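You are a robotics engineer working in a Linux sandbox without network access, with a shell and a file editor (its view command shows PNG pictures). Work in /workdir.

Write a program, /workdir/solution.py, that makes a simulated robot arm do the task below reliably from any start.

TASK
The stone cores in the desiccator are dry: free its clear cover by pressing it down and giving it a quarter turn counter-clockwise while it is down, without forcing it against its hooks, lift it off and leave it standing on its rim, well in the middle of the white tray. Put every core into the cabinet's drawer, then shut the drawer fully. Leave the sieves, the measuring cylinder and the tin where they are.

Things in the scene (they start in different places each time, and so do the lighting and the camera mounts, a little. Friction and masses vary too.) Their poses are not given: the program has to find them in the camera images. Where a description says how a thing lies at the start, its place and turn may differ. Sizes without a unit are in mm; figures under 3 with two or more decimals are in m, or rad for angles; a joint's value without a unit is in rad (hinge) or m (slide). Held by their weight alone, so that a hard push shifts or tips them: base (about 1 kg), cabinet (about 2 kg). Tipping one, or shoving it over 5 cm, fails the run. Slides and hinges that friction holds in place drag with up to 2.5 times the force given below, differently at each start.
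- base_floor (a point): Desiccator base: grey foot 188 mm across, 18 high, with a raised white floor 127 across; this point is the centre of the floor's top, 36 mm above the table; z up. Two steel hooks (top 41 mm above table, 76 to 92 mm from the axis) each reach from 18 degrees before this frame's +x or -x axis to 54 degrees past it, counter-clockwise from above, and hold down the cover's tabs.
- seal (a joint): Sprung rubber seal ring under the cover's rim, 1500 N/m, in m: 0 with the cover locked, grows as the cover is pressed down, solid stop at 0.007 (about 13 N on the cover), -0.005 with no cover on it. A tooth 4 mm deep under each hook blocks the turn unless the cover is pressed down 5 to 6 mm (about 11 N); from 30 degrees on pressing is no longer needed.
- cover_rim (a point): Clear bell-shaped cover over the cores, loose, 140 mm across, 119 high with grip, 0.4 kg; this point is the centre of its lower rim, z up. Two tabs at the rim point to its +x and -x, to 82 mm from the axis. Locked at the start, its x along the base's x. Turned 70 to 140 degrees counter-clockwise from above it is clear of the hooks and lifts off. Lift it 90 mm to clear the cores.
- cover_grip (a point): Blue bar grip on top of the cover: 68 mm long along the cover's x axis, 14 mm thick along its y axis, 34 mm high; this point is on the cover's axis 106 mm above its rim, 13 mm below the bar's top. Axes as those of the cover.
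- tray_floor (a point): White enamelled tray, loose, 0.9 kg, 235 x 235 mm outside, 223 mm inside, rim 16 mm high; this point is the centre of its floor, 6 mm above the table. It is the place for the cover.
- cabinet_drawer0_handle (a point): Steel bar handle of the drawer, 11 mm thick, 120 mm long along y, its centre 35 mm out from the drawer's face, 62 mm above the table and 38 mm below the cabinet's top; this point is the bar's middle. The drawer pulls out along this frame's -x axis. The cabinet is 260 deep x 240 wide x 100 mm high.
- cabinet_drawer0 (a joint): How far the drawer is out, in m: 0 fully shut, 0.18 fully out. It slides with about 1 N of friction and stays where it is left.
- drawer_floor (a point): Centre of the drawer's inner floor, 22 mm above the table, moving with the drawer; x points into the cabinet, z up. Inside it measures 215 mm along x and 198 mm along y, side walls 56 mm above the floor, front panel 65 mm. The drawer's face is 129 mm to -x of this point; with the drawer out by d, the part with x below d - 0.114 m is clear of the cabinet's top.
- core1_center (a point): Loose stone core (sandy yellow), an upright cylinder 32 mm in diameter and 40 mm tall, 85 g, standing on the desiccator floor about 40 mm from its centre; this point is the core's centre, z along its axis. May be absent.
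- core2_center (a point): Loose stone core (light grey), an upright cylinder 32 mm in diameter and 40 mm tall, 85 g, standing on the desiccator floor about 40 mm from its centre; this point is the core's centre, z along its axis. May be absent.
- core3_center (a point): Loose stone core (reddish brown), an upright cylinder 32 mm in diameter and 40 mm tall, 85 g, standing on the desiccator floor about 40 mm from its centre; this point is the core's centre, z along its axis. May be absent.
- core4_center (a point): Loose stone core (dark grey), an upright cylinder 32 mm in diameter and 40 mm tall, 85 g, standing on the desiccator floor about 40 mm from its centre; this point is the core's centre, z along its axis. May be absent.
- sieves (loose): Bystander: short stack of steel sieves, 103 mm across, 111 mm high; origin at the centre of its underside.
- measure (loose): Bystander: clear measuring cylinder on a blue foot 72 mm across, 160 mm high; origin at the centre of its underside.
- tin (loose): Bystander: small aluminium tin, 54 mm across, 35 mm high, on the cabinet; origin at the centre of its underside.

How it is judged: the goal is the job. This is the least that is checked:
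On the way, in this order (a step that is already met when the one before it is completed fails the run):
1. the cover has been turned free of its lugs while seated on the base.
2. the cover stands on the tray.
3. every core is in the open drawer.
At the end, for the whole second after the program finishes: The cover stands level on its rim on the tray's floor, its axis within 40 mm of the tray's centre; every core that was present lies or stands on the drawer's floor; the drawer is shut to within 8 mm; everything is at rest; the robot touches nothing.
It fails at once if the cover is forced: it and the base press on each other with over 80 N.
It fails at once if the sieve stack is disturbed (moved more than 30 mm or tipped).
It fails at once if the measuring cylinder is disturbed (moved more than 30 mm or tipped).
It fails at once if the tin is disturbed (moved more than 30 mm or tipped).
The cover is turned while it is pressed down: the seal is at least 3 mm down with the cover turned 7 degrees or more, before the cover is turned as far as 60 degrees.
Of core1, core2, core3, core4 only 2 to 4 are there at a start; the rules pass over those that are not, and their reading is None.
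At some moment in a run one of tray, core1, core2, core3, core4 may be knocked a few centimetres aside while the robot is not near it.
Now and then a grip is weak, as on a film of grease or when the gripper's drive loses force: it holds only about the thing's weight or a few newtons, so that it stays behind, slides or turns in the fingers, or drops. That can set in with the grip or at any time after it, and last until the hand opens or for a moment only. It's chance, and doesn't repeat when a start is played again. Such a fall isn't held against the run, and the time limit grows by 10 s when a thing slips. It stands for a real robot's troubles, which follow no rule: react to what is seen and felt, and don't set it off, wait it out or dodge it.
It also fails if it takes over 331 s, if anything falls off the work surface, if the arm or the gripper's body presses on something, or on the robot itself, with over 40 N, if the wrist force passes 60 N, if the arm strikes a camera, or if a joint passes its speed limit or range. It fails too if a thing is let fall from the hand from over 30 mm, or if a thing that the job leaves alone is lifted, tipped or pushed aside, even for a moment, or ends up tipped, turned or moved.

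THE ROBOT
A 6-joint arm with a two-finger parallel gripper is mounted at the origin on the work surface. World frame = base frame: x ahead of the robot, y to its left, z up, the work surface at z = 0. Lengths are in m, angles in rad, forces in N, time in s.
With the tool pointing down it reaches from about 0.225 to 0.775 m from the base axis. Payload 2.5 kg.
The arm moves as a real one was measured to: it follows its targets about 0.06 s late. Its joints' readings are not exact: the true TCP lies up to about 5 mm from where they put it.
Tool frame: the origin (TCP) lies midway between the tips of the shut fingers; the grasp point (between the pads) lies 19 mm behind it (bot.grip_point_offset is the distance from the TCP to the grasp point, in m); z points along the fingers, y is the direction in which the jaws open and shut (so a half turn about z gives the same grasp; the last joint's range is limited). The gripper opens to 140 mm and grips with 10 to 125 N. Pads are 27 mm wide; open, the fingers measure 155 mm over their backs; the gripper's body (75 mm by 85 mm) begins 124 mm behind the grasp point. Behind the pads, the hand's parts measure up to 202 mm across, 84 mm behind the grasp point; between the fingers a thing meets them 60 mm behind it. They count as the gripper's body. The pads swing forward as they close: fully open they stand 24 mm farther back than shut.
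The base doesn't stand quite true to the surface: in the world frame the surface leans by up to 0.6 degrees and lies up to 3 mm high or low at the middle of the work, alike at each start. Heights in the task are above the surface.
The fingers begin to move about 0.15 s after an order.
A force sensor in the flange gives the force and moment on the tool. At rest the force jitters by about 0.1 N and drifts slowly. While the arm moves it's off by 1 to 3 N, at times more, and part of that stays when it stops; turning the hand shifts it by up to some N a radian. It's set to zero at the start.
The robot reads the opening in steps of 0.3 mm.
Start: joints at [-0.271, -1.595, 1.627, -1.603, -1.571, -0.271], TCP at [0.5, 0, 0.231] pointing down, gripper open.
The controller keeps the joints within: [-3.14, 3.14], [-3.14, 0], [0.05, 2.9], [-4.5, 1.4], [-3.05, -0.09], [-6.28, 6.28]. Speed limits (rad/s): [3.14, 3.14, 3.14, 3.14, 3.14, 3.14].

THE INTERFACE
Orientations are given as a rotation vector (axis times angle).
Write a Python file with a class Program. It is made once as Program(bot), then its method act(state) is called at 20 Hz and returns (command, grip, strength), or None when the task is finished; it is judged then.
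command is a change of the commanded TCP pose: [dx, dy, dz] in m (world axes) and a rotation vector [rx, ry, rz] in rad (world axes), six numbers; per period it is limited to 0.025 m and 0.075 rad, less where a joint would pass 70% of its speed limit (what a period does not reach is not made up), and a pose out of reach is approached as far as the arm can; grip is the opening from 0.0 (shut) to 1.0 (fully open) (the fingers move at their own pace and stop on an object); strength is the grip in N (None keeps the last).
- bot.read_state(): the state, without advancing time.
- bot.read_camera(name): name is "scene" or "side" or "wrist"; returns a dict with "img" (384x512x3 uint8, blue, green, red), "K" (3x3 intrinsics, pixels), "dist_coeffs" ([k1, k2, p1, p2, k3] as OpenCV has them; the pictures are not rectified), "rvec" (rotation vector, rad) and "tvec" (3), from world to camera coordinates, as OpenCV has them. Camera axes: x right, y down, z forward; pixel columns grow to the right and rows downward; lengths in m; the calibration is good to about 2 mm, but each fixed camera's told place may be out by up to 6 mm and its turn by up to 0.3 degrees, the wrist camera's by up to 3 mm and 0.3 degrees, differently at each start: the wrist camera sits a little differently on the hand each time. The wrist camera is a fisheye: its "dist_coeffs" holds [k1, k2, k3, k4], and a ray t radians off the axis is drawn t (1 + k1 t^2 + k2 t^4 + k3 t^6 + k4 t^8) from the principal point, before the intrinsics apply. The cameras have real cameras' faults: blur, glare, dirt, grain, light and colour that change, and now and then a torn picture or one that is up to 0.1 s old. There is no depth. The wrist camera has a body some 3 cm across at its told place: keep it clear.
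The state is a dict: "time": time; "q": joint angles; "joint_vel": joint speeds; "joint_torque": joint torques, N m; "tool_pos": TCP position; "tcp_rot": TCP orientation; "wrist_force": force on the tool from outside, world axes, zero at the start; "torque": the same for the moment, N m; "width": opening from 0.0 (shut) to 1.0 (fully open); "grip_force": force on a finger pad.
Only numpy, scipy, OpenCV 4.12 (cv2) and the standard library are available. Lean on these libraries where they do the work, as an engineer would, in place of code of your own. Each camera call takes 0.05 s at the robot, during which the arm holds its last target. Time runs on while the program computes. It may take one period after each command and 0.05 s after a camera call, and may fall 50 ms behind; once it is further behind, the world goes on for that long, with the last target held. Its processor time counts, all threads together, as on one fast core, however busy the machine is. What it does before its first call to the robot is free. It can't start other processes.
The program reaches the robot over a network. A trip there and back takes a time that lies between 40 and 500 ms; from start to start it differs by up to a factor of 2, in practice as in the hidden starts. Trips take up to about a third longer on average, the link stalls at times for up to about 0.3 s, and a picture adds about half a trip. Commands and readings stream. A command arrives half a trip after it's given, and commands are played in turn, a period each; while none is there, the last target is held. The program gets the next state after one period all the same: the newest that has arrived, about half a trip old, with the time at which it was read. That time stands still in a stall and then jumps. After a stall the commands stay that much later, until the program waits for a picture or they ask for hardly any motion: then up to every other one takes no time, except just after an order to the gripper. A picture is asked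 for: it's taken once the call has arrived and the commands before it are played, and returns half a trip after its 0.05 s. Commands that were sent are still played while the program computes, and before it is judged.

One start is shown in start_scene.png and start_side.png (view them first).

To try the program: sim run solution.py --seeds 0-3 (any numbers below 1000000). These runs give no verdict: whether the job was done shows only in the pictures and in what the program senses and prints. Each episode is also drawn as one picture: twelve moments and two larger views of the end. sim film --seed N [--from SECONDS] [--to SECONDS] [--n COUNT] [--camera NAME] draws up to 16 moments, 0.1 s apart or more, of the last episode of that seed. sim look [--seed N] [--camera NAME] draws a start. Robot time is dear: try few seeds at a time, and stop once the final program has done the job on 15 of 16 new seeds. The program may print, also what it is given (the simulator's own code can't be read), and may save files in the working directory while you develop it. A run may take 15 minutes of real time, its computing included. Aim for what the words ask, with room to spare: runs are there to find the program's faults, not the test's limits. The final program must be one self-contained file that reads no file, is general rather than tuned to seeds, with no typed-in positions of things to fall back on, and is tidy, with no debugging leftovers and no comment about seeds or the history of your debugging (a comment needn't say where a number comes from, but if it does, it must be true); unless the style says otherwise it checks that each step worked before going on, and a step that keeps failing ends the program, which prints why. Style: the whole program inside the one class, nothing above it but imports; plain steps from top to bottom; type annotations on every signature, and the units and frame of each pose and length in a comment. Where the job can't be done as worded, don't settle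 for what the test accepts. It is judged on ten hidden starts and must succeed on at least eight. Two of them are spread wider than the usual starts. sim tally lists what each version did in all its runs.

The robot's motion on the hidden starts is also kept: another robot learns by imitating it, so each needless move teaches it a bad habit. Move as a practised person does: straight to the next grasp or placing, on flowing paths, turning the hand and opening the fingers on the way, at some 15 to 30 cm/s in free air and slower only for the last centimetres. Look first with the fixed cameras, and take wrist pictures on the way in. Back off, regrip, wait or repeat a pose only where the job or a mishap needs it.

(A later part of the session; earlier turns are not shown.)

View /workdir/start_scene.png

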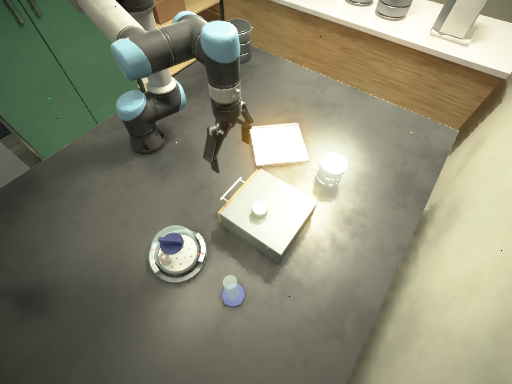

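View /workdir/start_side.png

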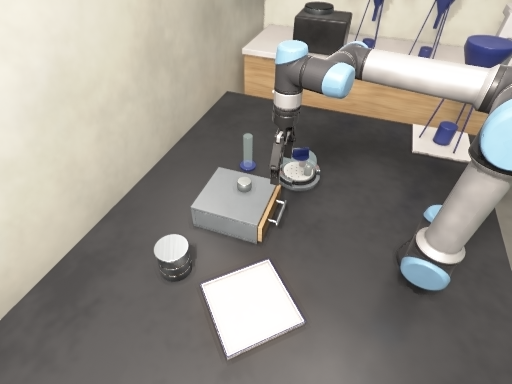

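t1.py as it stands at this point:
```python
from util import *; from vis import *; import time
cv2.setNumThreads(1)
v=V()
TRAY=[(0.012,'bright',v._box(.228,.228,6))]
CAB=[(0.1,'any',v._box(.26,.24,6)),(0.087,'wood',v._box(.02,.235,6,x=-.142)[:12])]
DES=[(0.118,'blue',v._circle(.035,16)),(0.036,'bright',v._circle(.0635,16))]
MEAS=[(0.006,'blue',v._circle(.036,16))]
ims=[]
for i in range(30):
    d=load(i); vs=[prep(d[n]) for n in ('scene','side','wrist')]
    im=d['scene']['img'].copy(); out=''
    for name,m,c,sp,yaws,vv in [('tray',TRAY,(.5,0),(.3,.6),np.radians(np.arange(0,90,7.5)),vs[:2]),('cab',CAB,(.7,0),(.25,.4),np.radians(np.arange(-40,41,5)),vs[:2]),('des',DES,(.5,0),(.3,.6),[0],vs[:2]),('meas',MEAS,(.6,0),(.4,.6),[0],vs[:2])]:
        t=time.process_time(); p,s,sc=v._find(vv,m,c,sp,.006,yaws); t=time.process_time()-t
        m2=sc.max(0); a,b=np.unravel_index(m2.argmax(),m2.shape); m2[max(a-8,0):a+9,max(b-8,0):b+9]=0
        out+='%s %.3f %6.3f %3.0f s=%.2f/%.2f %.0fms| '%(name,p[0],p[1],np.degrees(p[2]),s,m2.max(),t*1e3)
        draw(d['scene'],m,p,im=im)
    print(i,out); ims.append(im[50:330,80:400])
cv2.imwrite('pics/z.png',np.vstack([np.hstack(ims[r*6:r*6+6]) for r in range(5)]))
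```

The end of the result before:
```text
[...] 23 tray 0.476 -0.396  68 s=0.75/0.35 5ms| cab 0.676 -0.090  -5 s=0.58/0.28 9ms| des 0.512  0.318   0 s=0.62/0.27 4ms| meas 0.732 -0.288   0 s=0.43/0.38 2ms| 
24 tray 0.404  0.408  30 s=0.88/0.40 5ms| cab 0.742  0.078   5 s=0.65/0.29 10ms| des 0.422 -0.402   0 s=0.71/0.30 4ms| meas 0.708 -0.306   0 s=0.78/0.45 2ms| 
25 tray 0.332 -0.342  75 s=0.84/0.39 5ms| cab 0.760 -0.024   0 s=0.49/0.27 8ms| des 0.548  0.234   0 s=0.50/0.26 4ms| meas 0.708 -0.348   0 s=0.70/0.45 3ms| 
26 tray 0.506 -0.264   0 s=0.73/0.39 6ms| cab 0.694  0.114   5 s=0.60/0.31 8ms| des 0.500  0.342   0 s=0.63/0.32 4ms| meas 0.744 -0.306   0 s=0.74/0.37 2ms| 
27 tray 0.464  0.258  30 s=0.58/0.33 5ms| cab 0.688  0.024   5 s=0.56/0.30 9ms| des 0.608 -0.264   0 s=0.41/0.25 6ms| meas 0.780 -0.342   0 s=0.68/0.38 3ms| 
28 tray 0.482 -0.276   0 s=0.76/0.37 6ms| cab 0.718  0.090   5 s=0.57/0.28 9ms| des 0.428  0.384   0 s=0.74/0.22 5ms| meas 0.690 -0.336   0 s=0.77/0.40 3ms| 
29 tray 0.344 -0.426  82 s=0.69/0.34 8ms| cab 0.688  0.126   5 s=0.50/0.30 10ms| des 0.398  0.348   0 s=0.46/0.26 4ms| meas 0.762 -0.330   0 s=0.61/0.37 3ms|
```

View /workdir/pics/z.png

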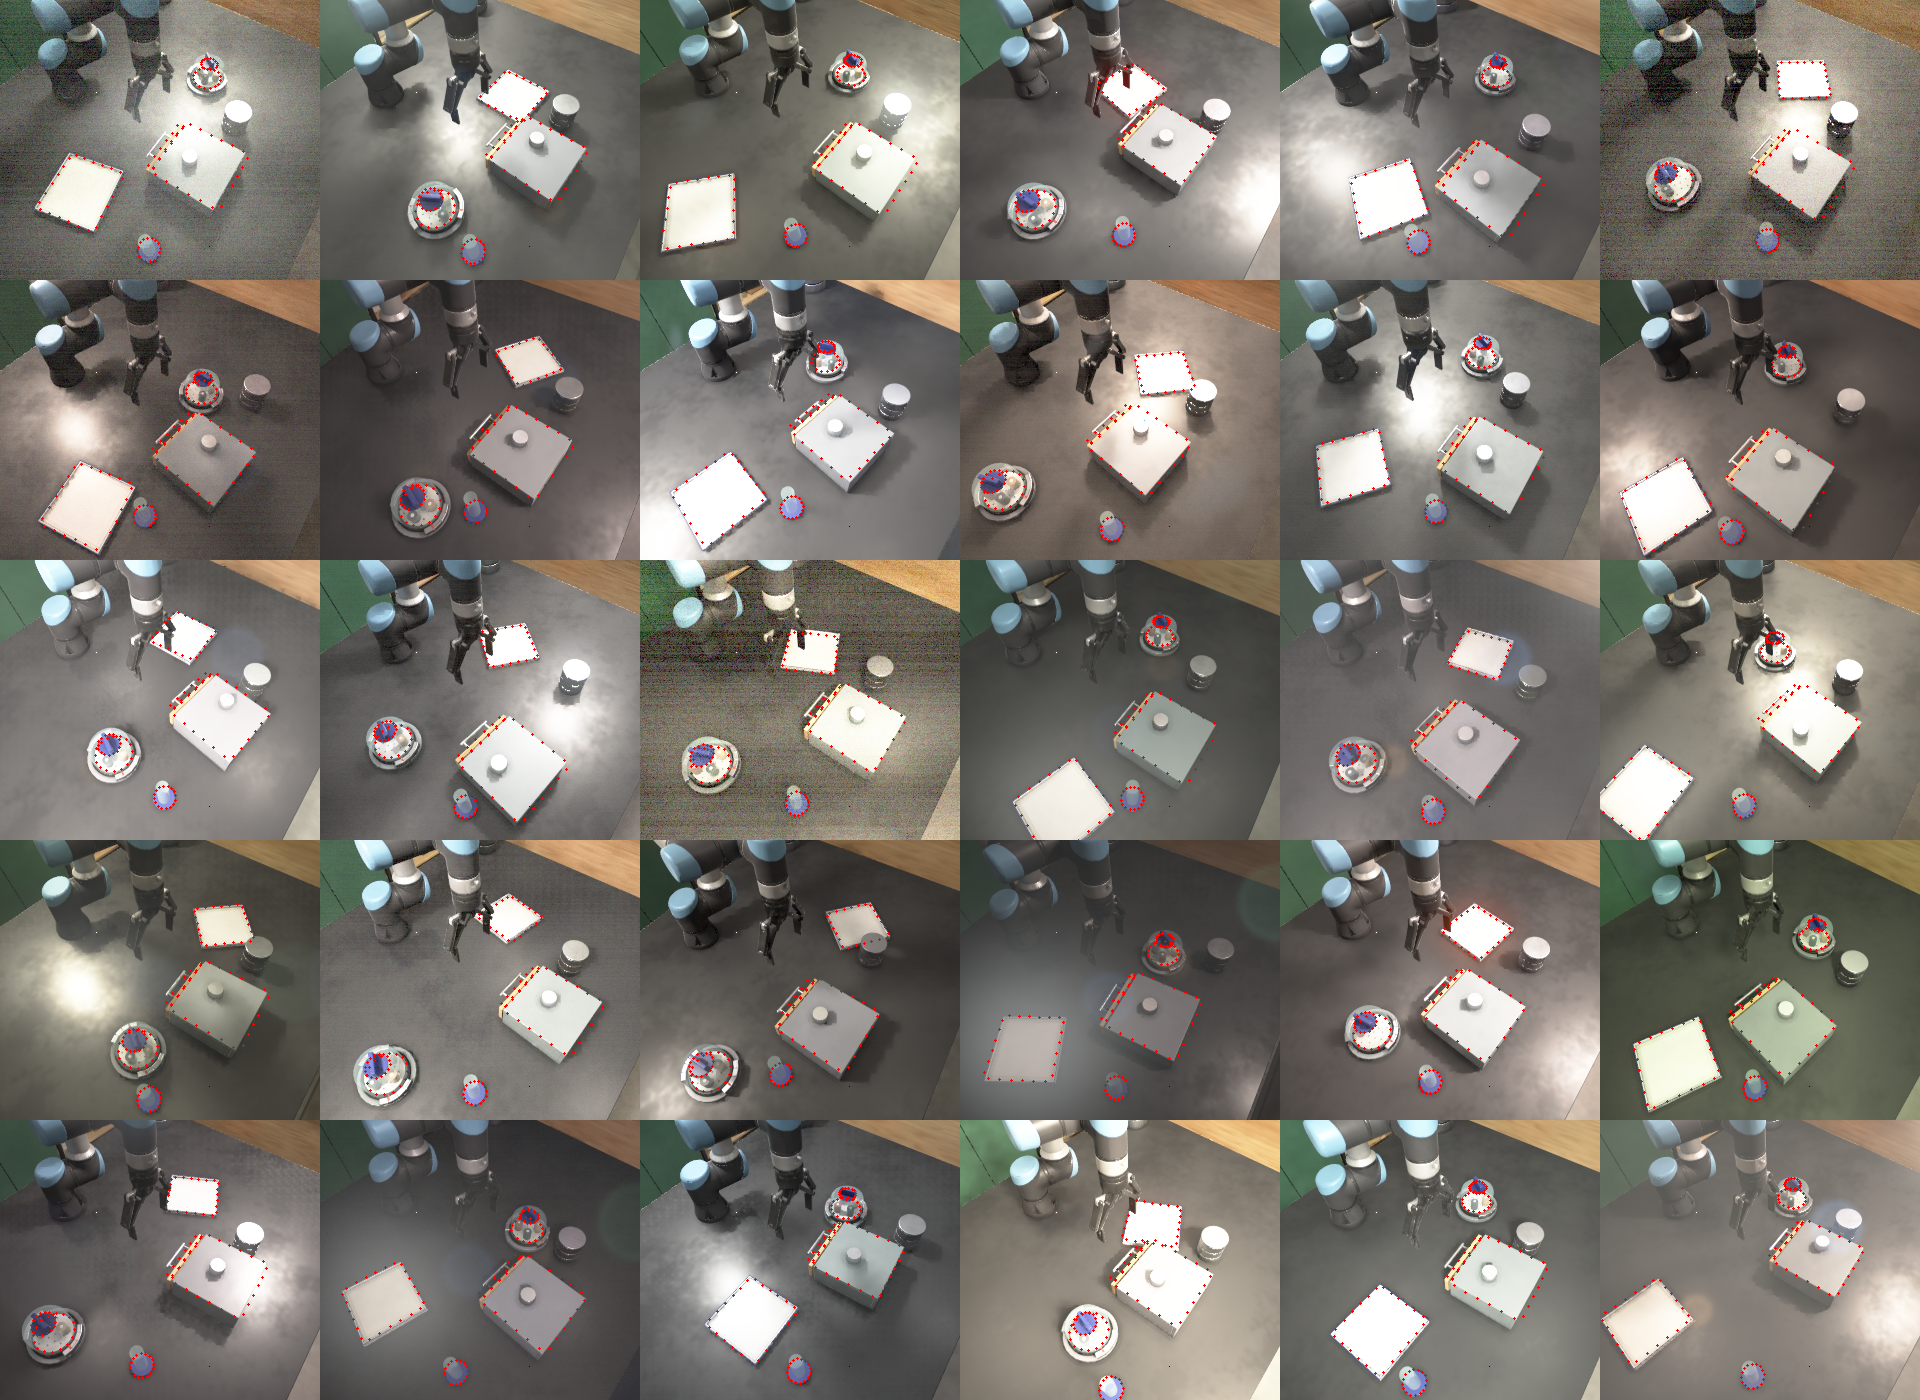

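```bash
cd /workdir; cat vis.py | sed '/^def prep/,$d' > ex.py; cat >> ex.py <<'E'
import pickle,time
class Program(V):
    def __init__(s,bot):
        s.bot=bot; s.state=bot.read_state(); s.pose=np.r_[s.state['tool_pos'],0.]; s.grip=1.; s.strength=40; s.gen=s.run(); s.log=[]; s.pics=[]; s.tag=''
    def act(s,st):
        s.state=st
        t=next(s.gen,None)
        if t is None:
            n='data/ex_%d.pkl'%time.time_ns(); pickle.dump((s.log,s.pics),open(n,'wb')); print(n); return None
        d=t-s.pose; s.pose=t.copy(); s.log.append((s.tag,t.copy(),s.grip,st))
        return [*d[:3],0,0,d[3]],s.grip,s.strength
    def pic(s,n):
        v=s.bot.read_camera(n); s.pics.append((s.tag,n,dict(v),s.pose.copy(),s.bot.read_state()))
        v['log']=np.log(cv2.GaussianBlur(v['img'].astype(np.float32),(0,0),0.7)+15); return v
    def move(s,*w,speed=.25):
        P=np.array([s.pose,*w]); d=np.diff(P,axis=0)
        T=np.r_[0,np.cumsum(np.maximum(np.linalg.norm(d[:,:3],axis=1)/speed,abs(d[:,3])/1.1))]
        t=np.arange(-8,int(T[-1]/.05)+10)*.05; k=np.hanning(11)[1:-1]; k/=k.sum()
        yield from np.array([np.convolve(np.interp(t,T,P[:,i]),k,'valid') for i in range(4)]).T[1:]
    def wait(s,n):
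        for _ in range(n): yield s.pose
    def run(s):
        vs=[s.pic('scene'),s.pic('side')]
        des=s._find(vs,[(0.118,'blue',s._circle(.035,16)),(0.036,'bright',s._circle(.0635,16))],(.5,0),(.3,.6),.006,[0])[0]
        tray=s._find(vs,[(0.012,'bright',s._box(.228,.228,6))],(.5,0),(.3,.6),.006,np.radians(np.arange(0,90,7.5)))[0]
        cab=s._find(vs,[(0.1,'any',s._box(.26,.24,6)),(0.087,'wood',s._box(.02,.235,6,x=-.142)[:12])],(.7,0),(.25,.4),.006,np.radians(np.arange(-40,41,5)))[0]
        s.grip=.4; s.tag='hover'
        yield from s.move([*des[:2],.2,0]); yield from s.wait(3)
        v=s.pic('wrist')
        p=s._find([v],[(0.113,'blue',s._circle(.035,40)),(0.036,'bright',s._circle(.0635,40))],des,.02,.001,[0])[0]
        p,sc,_=s._find([v],[(0.146,'any',s._box(.068,.014,10)),(0.113,'blue',s._circle(.035,40))],p,.003,.0005,np.radians(np.arange(-90,90,2)))
        print(des,p,sc); x,y,a=p
        s.tag='low'
        yield from s.move([x,y,.16,a]); yield from s.wait(3); s.pic('wrist')
        yield from s.move([x,y,.122,a],speed=.1); yield from s.wait(3); s.pic('wrist')
        f0=s.state['wrist_force']; s.grip=0; s.strength=60; s.tag='close'
        yield from s.wait(30); s.pic('wrist')
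        s.tag='press'
        for i in range(150):
            if s.state['wrist_force'][2]-f0[2]>19: break
            yield s.pose-[0,0,.0002,0]
        yield from s.wait(10); s.tag='turn'
        yield from s.move(s.pose+[0,0,0,np.radians(95)]); yield from s.wait(6); s.pic('wrist'); s.tag='lift'
        yield from s.move(s.pose+[0,0,.02,0],speed=.03)
        yield from s.move(s.pose+[0,0,.1,0]); s.tag='carry'
        z=s.pose[2]; a=s.pose[3]
        yield from s.move([.4,0,z,a],[*tray[:2],z,a],[*tray[:2],.14,a]); yield from s.wait(3); s.pic('wrist'); s.pic('scene'); s.pic('side')
        yield from s.move([*tray[:2],.112,a]); yield from s.wait(6); f0=s.state['wrist_force']; s.tag='set'
        for i in range(150):
            if s.state['wrist_force'][2]-f0[2]>12: break
            yield s.pose-[0,0,.0003,0]
        yield from s.wait(10); s.grip=.3; s.tag='open'; yield from s.wait(14)
        yield from s.move([*tray[:2],.17,a]); yield from s.wait(3); s.pic('wrist')
        h=cab[:2]-.185*np.array([np.cos(cab[2]),np.sin(cab[2])]); s.tag='handle'
        yield from s.move([*h,.17,cab[2]+np.pi/2],[*h,.13,cab[2]+np.pi/2]); yield from s.wait(3); s.pic('wrist')
        s.tag='cores'; s.grip=.4
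        yield from s.move([*h,.18,cab[2]+np.pi/2],[x,y,.18,0],[x,y,.13,0]); yield from s.wait(3); s.pic('wrist')
E
sim run ex.py --seeds 0-1
```

```text
seed 0: stopped at 19.52 s: the force at the wrist passed 60 N (19.52 s)
  peaks (forces smoothed over 0.04 s; joint_speed as a share of its limit): {'wrist_N': 60.4, 'joint_speed': 0.35}
  printed:
    [0.47  0.408 0.   ] [ 0.474       0.4025     -0.59341195] 0.2785605490207672
seed 1: stopped at 19.08 s: the force at the wrist passed 60 N (19.08 s)
  peaks (forces smoothed over 0.04 s; joint_speed as a share of its limit): {'wrist_N': 63.45, 'joint_speed': 0.35}
  printed:
    [ 0.548 -0.27   0.   ] [ 0.5445     -0.271       0.52359878] 0.6143556833267212
seed 0 drawn, picture: /workdir/pics/film_34_0.png
seed 1 drawn, picture: /workdir/pics/film_34_1.png
2 run
```

View /workdir/pics/film_34_0.png

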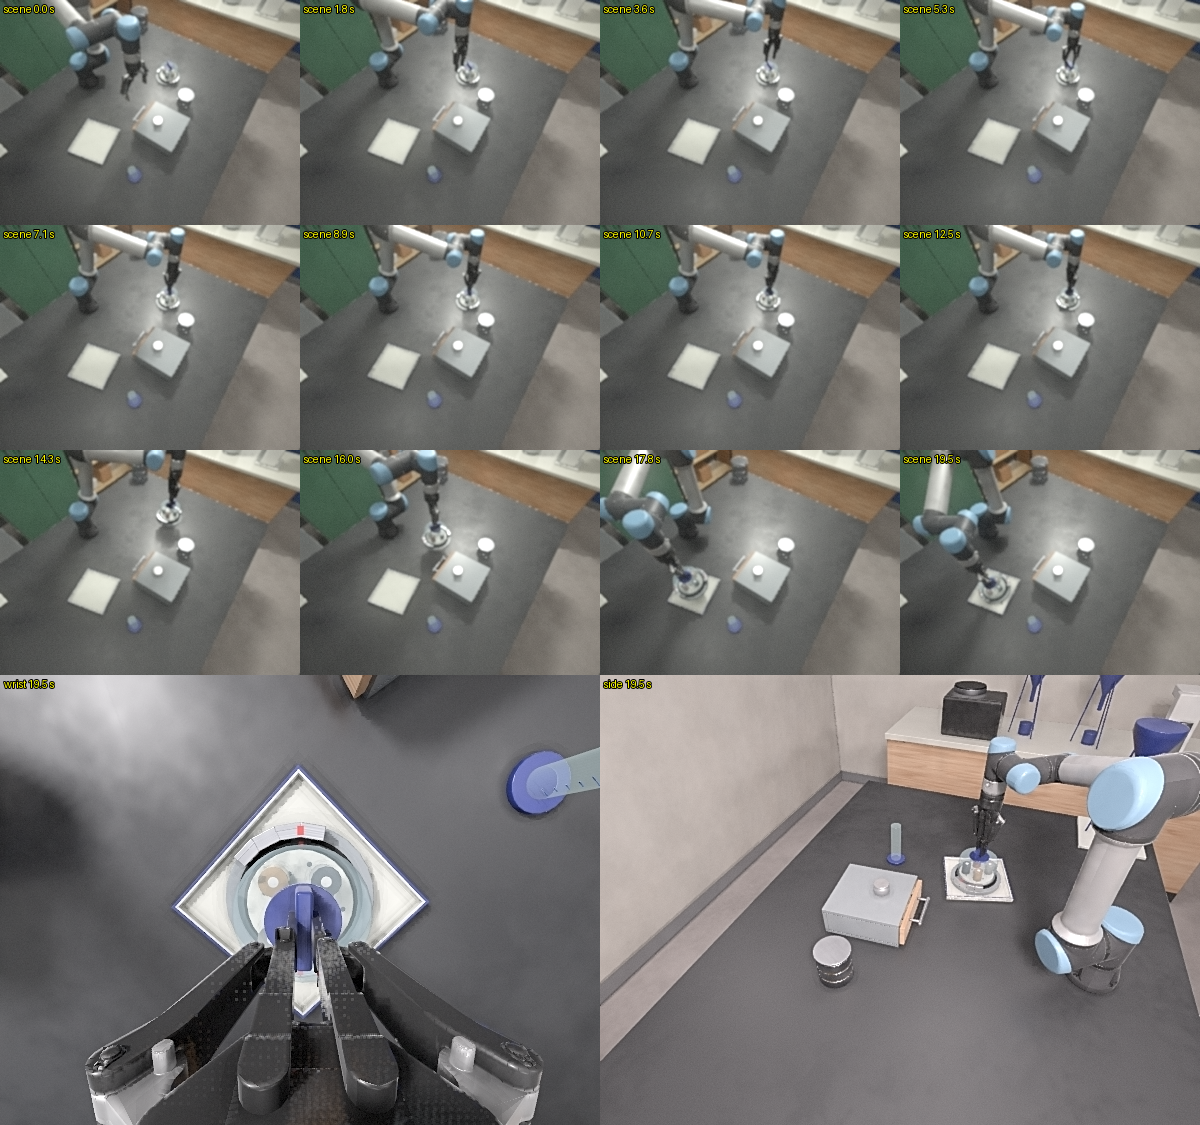

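```bash
cd /workdir; python3 - <<'E'
t=open('ex.py').read()
t=t.replace("        yield from s.move(s.pose+[0,0,.1,0]); s.tag='carry'","        return\n        yield from s.move(s.pose+[0,0,.1,0]); s.tag='carry'")
open('ex.py','w').write(t)
E
cat > show.py <<'E'
import sys,pickle,numpy as np,cv2
np.set_printoptions(precision=2,suppress=True,linewidth=200)
log,pics=pickle.load(open(sys.argv[1],'rb'))
for k,(tag,t,g,s) in enumerate(log):
    if tag in sys.argv[2].split(',') and k%int(sys.argv[3])==0: print(tag,'%.2f'%s['time'],t[:3]*1e3,'%.0f'%np.degrees(t[3]),(s['tool_pos']-t[:3])*1e3,s['wrist_force'],s['torque'],'%.1f %.1f'%(s['width']*140,s['grip_force']))
ims=[p[2]['img'] for p in pics if p[1]=='wrist']
while len(ims)%3: ims.append(ims[0]*0)
cv2.imwrite('pics/z.png',np.vstack([np.hstack(ims[i:i+3]) for i in range(0,len(ims),3)]))
E
sim run ex.py --seeds 1; python3 show.py $(ls -t data/ex_*|head -1) close,press,turn,lift 2
```

View /workdir/pics/z.png

```text
seed 1: ran (14.8 s)
  peaks (forces smoothed over 0.04 s; joint_speed as a share of its limit): {'wrist_N': 28.21, 'joint_speed': 0.35}
  printed:
    [ 0.548 -0.27   0.   ] [ 0.5445     -0.271       0.52359878] 0.6143556833267212
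    data/ex_1799217123557562700.pkl
seed 1 drawn, picture: /workdir/pics/film_35_1.png
1 run
close 4.77 [ 544.5 -271.   122. ] 30 [-0.09  0.07  0.29] [1.75 3.08 0.1 ] [ 0.02 -0.02  0.03] 55.9 0.0
close 5.18 [ 544.5 -271.   122. ] 30 [0. 0. 0.] [1.84 2.66 0.98] [ 0.02 -0.01  0.04] 55.9 0.0
close 5.28 [ 544.5 -271.   122. ] 30 [-0.01 -0.   -0.01] [1.83 2.71 0.62] [ 0.02 -0.01  0.02] 55.9 0.0
close 5.38 [ 544.5 -271.   122. ] 30 [-0.  0.  0.] [1.88 2.56 1.13] [ 0.01 -0.02  0.03] 55.9 0.0
close 5.48 [ 544.5 -271.   122. ] 30 [0.01 0.   0.  ] [1.88 2.8  0.56] [ 0.01 -0.02  0.04] 35.6 0.0
close 5.58 [ 544.5 -271.   122. ] 30 [ 0.14 -0.32  0.13] [ 3.27 -3.54  3.77] [-1.59 -0.08 -0.05] 11.8 46.8
close 5.67 [ 544.5 -271.   122. ] 30 [ 0.09 -0.37  0.31] [0.85 0.23 3.72] [-0.44  0.12 -0.01] 11.0 62.1
close 5.78 [ 544.5 -271.   122. ] 30 [ 0.09 -0.38  0.33] [1.33 0.35 3.51] [-0.42  0.1  -0.03] 11.0 62.1
close 5.88 [ 544.5 -271.   122. ] 30 [ 0.09 -0.37  0.34] [1.06 0.43 3.57] [-0.43  0.11 -0.03] 11.0 62.1
close 5.98 [ 544.5 -271.   122. ] 30 [ 0.09 -0.37  0.34] [0.93 0.31 3.73] [-0.42  0.11 -0.03] 11.0 62.1
close 6.08 [ 544.5 -271.   122. ] 30 [ 0.09 -0.37  0.34] [1.17 0.24 3.79] [-0.43  0.11 -0.02] 11.0 62.1
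close 6.17 [ 544.5 -271.   122. ] 30 [ 0.09 -0.37  0.34] [0.86 0.4  3.6 ] [-0.42  0.11 -0.03] 11.0 62.1
close 6.27 [ 544.5 -271.   122. ] 30 [ 0.09 -0.37  0.33] [0.79 0.5  3.58] [-0.42  0.12 -0.01] 11.0 62.1
close 6.38 [ 544.5 -271.   122. ] 30 [ 0.09 -0.37  0.34] [0.8  0.51 3.45] [-0.43  0.1  -0.  ] 11.0 62.1
close 6.48 [ 544.5 -271.   122. ] 30 [ 0.09 -0.37  0.33] [1.11 0.52 3.63] [-0.41  0.11 -0.04] 11.0 62.1
press 6.58 [ 544.5 -271.   121.8] 30 [ 0.09 -0.37  0.54] [0.66 0.6  3.86] [-0.42  0.11 -0.02] 11.0 62.1
press 6.98 [ 544.5 -271.   121.4] 30 [ 0.1  -0.36  0.93] [1.   0.47 3.37] [-0.42  0.12 -0.01] 11.0 62.1
press 7.08 [ 544.5 -271.   121. ] 30 [ 0.09 -0.37  1.31] [1.   0.49 4.19] [-0.39  0.15 -0.03] 11.0 62.1
press 7.18 [ 544.5 -271.   120.6] 30 [ 0.1  -0.38  1.42] [0.46 0.38 3.73] [-0.39  0.16 -0.01] 11.0 62.2
press 7.28 [ 544.5 -271.   120.2] 30 [ 0.11 -0.4   1.45] [0.94 0.1  4.46] [-0.38  0.2  -0.02] 11.0 62.2
press 7.38 [ 544.5 -271.   119.8] 30 [ 0.11 -0.41  1.5 ] [0.58 0.12 5.37] [-0.35  0.23 -0.02] 11.0 62.3
press 7.47 [ 544.5 -271.   119.4] 30 [ 0.13 -0.42  1.6 ] [0.43 0.14 5.85] [-0.33  0.29 -0.03] 11.2 62.3
press 7.58 [ 544.5 -271.   119. ] 30 [ 0.13 -0.42  1.57] [0.09 0.41 6.31] [-0.28  0.34 -0.02] 11.2 62.4
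press 7.67 [ 544.5 -271.   118.6] 30 [ 0.15 -0.43  1.65] [0.66 0.41 6.59] [-0.25  0.39 -0.03] 11.2 62.4
press 7.78 [ 544.5 -271.   118.2] 30 [ 0.15 -0.44  1.69] [0.88 0.75 7.61] [-0.22  0.42 -0.03] 11.2 62.5
press 7.88 [ 544.5 -271.   117.8] 30 [ 0.16 -0.45  1.7 ] [0.72 0.65 7.85] [-0.16  0.49 -0.03] 11.2 62.5
press 7.97 [ 544.5 -271.   117.4] 30 [ 0.17 -0.45  1.78] [1.13 0.53 8.45] [-0.14  0.53 -0.04] 11.2 62.6
press 8.08 [ 544.5 -271.   117. ] 30 [ 0.18 -0.45  1.78] [0.65 0.78 9.43] [-0.09  0.59 -0.04] 11.2 62.7
press 8.18 [ 544.5 -271.   116.6] 30 [ 0.19 -0.46  1.85] [0.68 1.26 9.99] [-0.06  0.63 -0.04] 11.2 62.7
press 8.28 [ 544.5 -271.   116.2] 30 [ 0.21 -0.47  1.88] [-0.04  1.37 10.23] [-0.01  0.68 -0.03] 11.2 62.8
press 8.38 [ 544.5 -271.   115.8] 30 [ 0.21 -0.48  1.93] [-0.    1.21 10.97] [ 0.05  0.75 -0.03] 11.2 62.8
press 8.47 [ 544.5 -271.   115.4] 30 [ 0.22 -0.47  2.01] [-0.09  1.39 10.77] [ 0.07  0.78 -0.02] 11.2 62.9
press 8.58 [ 544.5 -271.   115. ] 30 [ 0.23 -0.49  2.03] [-0.56  1.65 11.38] [ 0.11  0.85 -0.02] 11.2 62.9
press 8.68 [ 544.5 -271.   114.6] 30 [ 0.23 -0.5   2.07] [-0.77  1.68 11.94] [ 0.15  0.9  -0.04] 11.2 63.0
press 8.78 [ 544.5 -271.   114.2] 30 [ 0.25 -0.5   2.11] [-0.86  2.2  12.32] [ 0.2   0.96 -0.02] 11.2 63.0
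press 8.88 [ 544.5 -271.   113.8] 30 [ 0.26 -0.5   2.15] [-1.32  1.96 13.34] [ 0.24  1.   -0.03] 11.2 63.1
press 8.98 [ 544.5 -271.   113.4] 30 [ 0.26 -0.5   2.18] [-1.5   2.45 13.34] [ 0.28  1.07 -0.01] 11.2 63.1
press 9.08 [ 544.5 -271.   113. ] 30 [ 0.29 -0.52  2.25] [-1.22  2.14 16.27] [ 0.4   1.19 -0.02] 11.2 63.5
press 9.18 [ 544.5 -271.   112.8] 30 [ 0.37 -0.59  2.37] [-2.46  2.93 20.34] [ 0.75  1.68 -0.02] 11.2 63.8
press 9.28 [ 544.5 -271.   112.8] 30 [ 0.43 -0.63  2.3 ] [-3.95  4.1  23.89] [ 1.03  2.06 -0.01] 11.2 64.2
press 9.38 [ 544.5 -271.   112.8] 30 [ 0.51 -0.67  2.23] [-5.22  4.22 28.35] [ 1.34  2.49 -0.  ] 11.2 64.6
press 9.48 [ 544.5 -271.   112.8] 30 [ 0.52 -0.68  2.25] [-5.09  5.03 27.97] [ 1.35  2.5  -0.01] 11.2 64.6
press 9.58 [ 544.5 -271.   112.8] 30 [ 0.51 -0.68  2.25] [-5.28  4.74 27.62] [ 1.33  2.51 -0.01] 11.2 64.6
turn 9.68 [ 544.5 -271.   112.8] 30 [ 0.51 -0.68  2.24] [-4.94  5.07 27.68] [ 1.34  2.52 -0.01] 11.2 64.6
turn 9.78 [ 544.5 -271.   112.8] 31 [ 0.51 -0.68  2.24] [-4.81  4.78 27.51] [ 1.34  2.5  -0.02] 11.2 64.6
turn 9.88 [ 544.5 -271.   112.8] 34 [ 0.5  -0.68  2.24] [-5.04  4.83 27.81] [ 1.35  2.49 -0.02] 11.2 64.6
turn 9.98 [ 544.5 -271.   112.8] 40 [ 0.5  -0.69  2.24] [-5.1   5.03 27.29] [ 1.35  2.56 -0.26] 11.2 64.6
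turn 10.08 [ 544.5 -271.   112.8] 46 [ 0.56 -0.76  2.26] [-0.59  3.61 25.59] [ 0.9   1.62 -0.71] 11.2 64.5
turn 10.18 [ 544.5 -271.   112.8] 52 [ 0.89 -0.92  2.26] [ 1.61  3.66 24.58] [ 0.43  0.75 -0.76] 11.2 64.4
turn 10.28 [ 544.5 -271.   112.8] 58 [ 1.   -0.98  2.26] [ 2.75  2.1  23.63] [ 0.3   0.51 -0.73] 11.2 64.3
turn 10.38 [ 544.5 -271.   112.8] 65 [ 1.01 -1.01  2.26] [ 2.1   3.34 23.56] [ 0.26  0.49 -0.72] 11.2 64.3
turn 10.47 [ 544.5 -271.   112.8] 71 [ 1.01 -1.01  2.26] [ 2.96  3.87 22.89] [ 0.23  0.48 -0.72] 11.2 64.3
turn 10.58 [ 544.5 -271.   112.8] 77 [ 1.01 -1.02  2.26] [ 2.47  5.13 22.53] [ 0.2   0.51 -0.72] 11.2 64.3
turn 10.68 [ 544.5 -271.   112.8] 84 [ 1.01 -1.03  2.27] [ 1.08  3.64 23.33] [ 0.16  0.51 -0.72] 11.2 64.3
turn 10.78 [ 544.5 -271.   112.8] 90 [ 1.01 -1.04  2.27] [ 2.45  7.14 22.84] [ 0.15  0.5  -0.75] 11.2 64.3
turn 10.88 [ 544.5 -271.   112.8] 96 [ 1.   -1.04  2.26] [ 1.93  5.26 22.4 ] [ 0.11  0.52 -0.74] 11.2 64.3
turn 10.97 [ 544.5 -271.   112.8] 102 [ 1.01 -1.05  2.26] [ 1.47  6.92 24.47] [ 0.11  0.49 -0.73] 11.2 64.3
turn 11.08 [ 544.5 -271.   112.8] 109 [ 1.02 -1.05  2.26] [-0.55  6.49 24.24] [ 0.07  0.49 -0.74] 11.2 64.3
turn 11.18 [ 544.5 -271.   112.8] 115 [ 1.02 -1.06  2.27] [ 0.43  7.47 23.37] [ 0.05  0.47 -0.75] 11.2 64.3
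turn 11.28 [ 544.5 -271.   112.8] 120 [ 1.02 -1.06  2.27] [ 0.61  7.34 22.89] [ 0.03  0.47 -0.75] 11.2 64.3
turn 11.38 [ 544.5 -271.   112.8] 124 [ 1.02 -1.07  2.26] [ 0.51  8.04 23.58] [ 0.02  0.45 -0.76] 11.2 64.3
turn 11.48 [ 544.5 -271.   112.8] 125 [ 1.02 -1.07  2.26] [-0.19  7.84 22.09] [-0.02  0.43 -0.76] 11.2 64.3
turn 11.57 [ 544.5 -271.   112.8] 125 [ 1.03 -1.07  2.26] [-0.77  7.9  21.99] [-0.05  0.44 -0.74] 11.2 64.3
turn 11.68 [ 544.5 -271.   112.8] 125 [ 1.03 -1.08  2.27] [-1.53  6.99 21.75] [-0.05  0.42 -0.74] 11.2 64.3
turn 11.78 [ 544.5 -271.   112.8] 125 [ 1.03 -1.07  2.25] [-0.96  7.98 21.46] [-0.04  0.44 -0.77] 11.2 64.2
turn 11.88 [ 544.5 -271.   112.8] 125 [ 1.03 -1.07  2.27] [-1.17  7.76 21.82] [-0.06  0.43 -0.78] 11.2 64.2
lift 12.27 [ 544.5  -271.    112.96] 125 [ 1.03 -1.08  2.1 ] [-1.14  7.73 21.63] [-0.06  0.42 -0.76] 11.2 64.3
lift 12.38 [ 544.5  -271.    113.89] 125 [ 1.02 -1.08  1.17] [-1.2   7.61 21.78] [-0.05  0.43 -0.75] 11.2 64.3
lift 12.47 [ 544.5  -271.    115.96] 125 [ 1.02 -1.07 -0.9 ] [-1.13  7.63 21.62] [-0.07  0.39 -0.75] 11.2 64.2
lift 12.57 [ 544.5 -271.   118.8] 125 [ 0.91 -0.98 -3.63] [-0.09  7.15 16.39] [-0.37  0.04 -0.59] 11.2 63.6
lift 12.68 [ 544.5 -271.   121.8] 125 [ 0.79 -0.88 -5.9 ] [ 1.37  6.83 13.05] [-0.71 -0.44 -0.5 ] 11.2 63.1
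lift 12.78 [ 544.5 -271.   124.8] 125 [ 0.68 -0.76 -6.86] [0.69 6.37 9.29] [-0.67 -0.43 -0.25] 11.2 62.8
lift 12.88 [ 544.5  -271.    127.78] 125 [ 0.51 -0.58 -7.27] [1.36 7.04 5.12] [-0.57 -0.35 -0.09] 11.0 62.4
lift 12.97 [ 544.5  -271.    130.42] 125 [ 0.17 -0.27 -7.58] [ 2.82  6.27 -8.81] [-0.73 -0.67  0.05] 11.0 60.8
lift 13.07 [ 544.5  -271.    132.11] 125 [-0.89  0.64 -8.  ] [ -1.42  10.15 -17.43] [ 0.45  0.08 -0.02] 11.0 59.9
lift 13.17 [ 544.5  -271.    132.73] 125 [-0.9   0.75 -6.2 ] [ -1.32   8.33 -16.26] [-0.21 -0.05 -0.03] 11.0 60.1
lift 13.28 [ 544.5 -271.   132.8] 125 [-0.85  0.69 -3.59] [ -0.62   9.36 -16.66] [ 0.04  0.01 -0.04] 11.0 60.1
```

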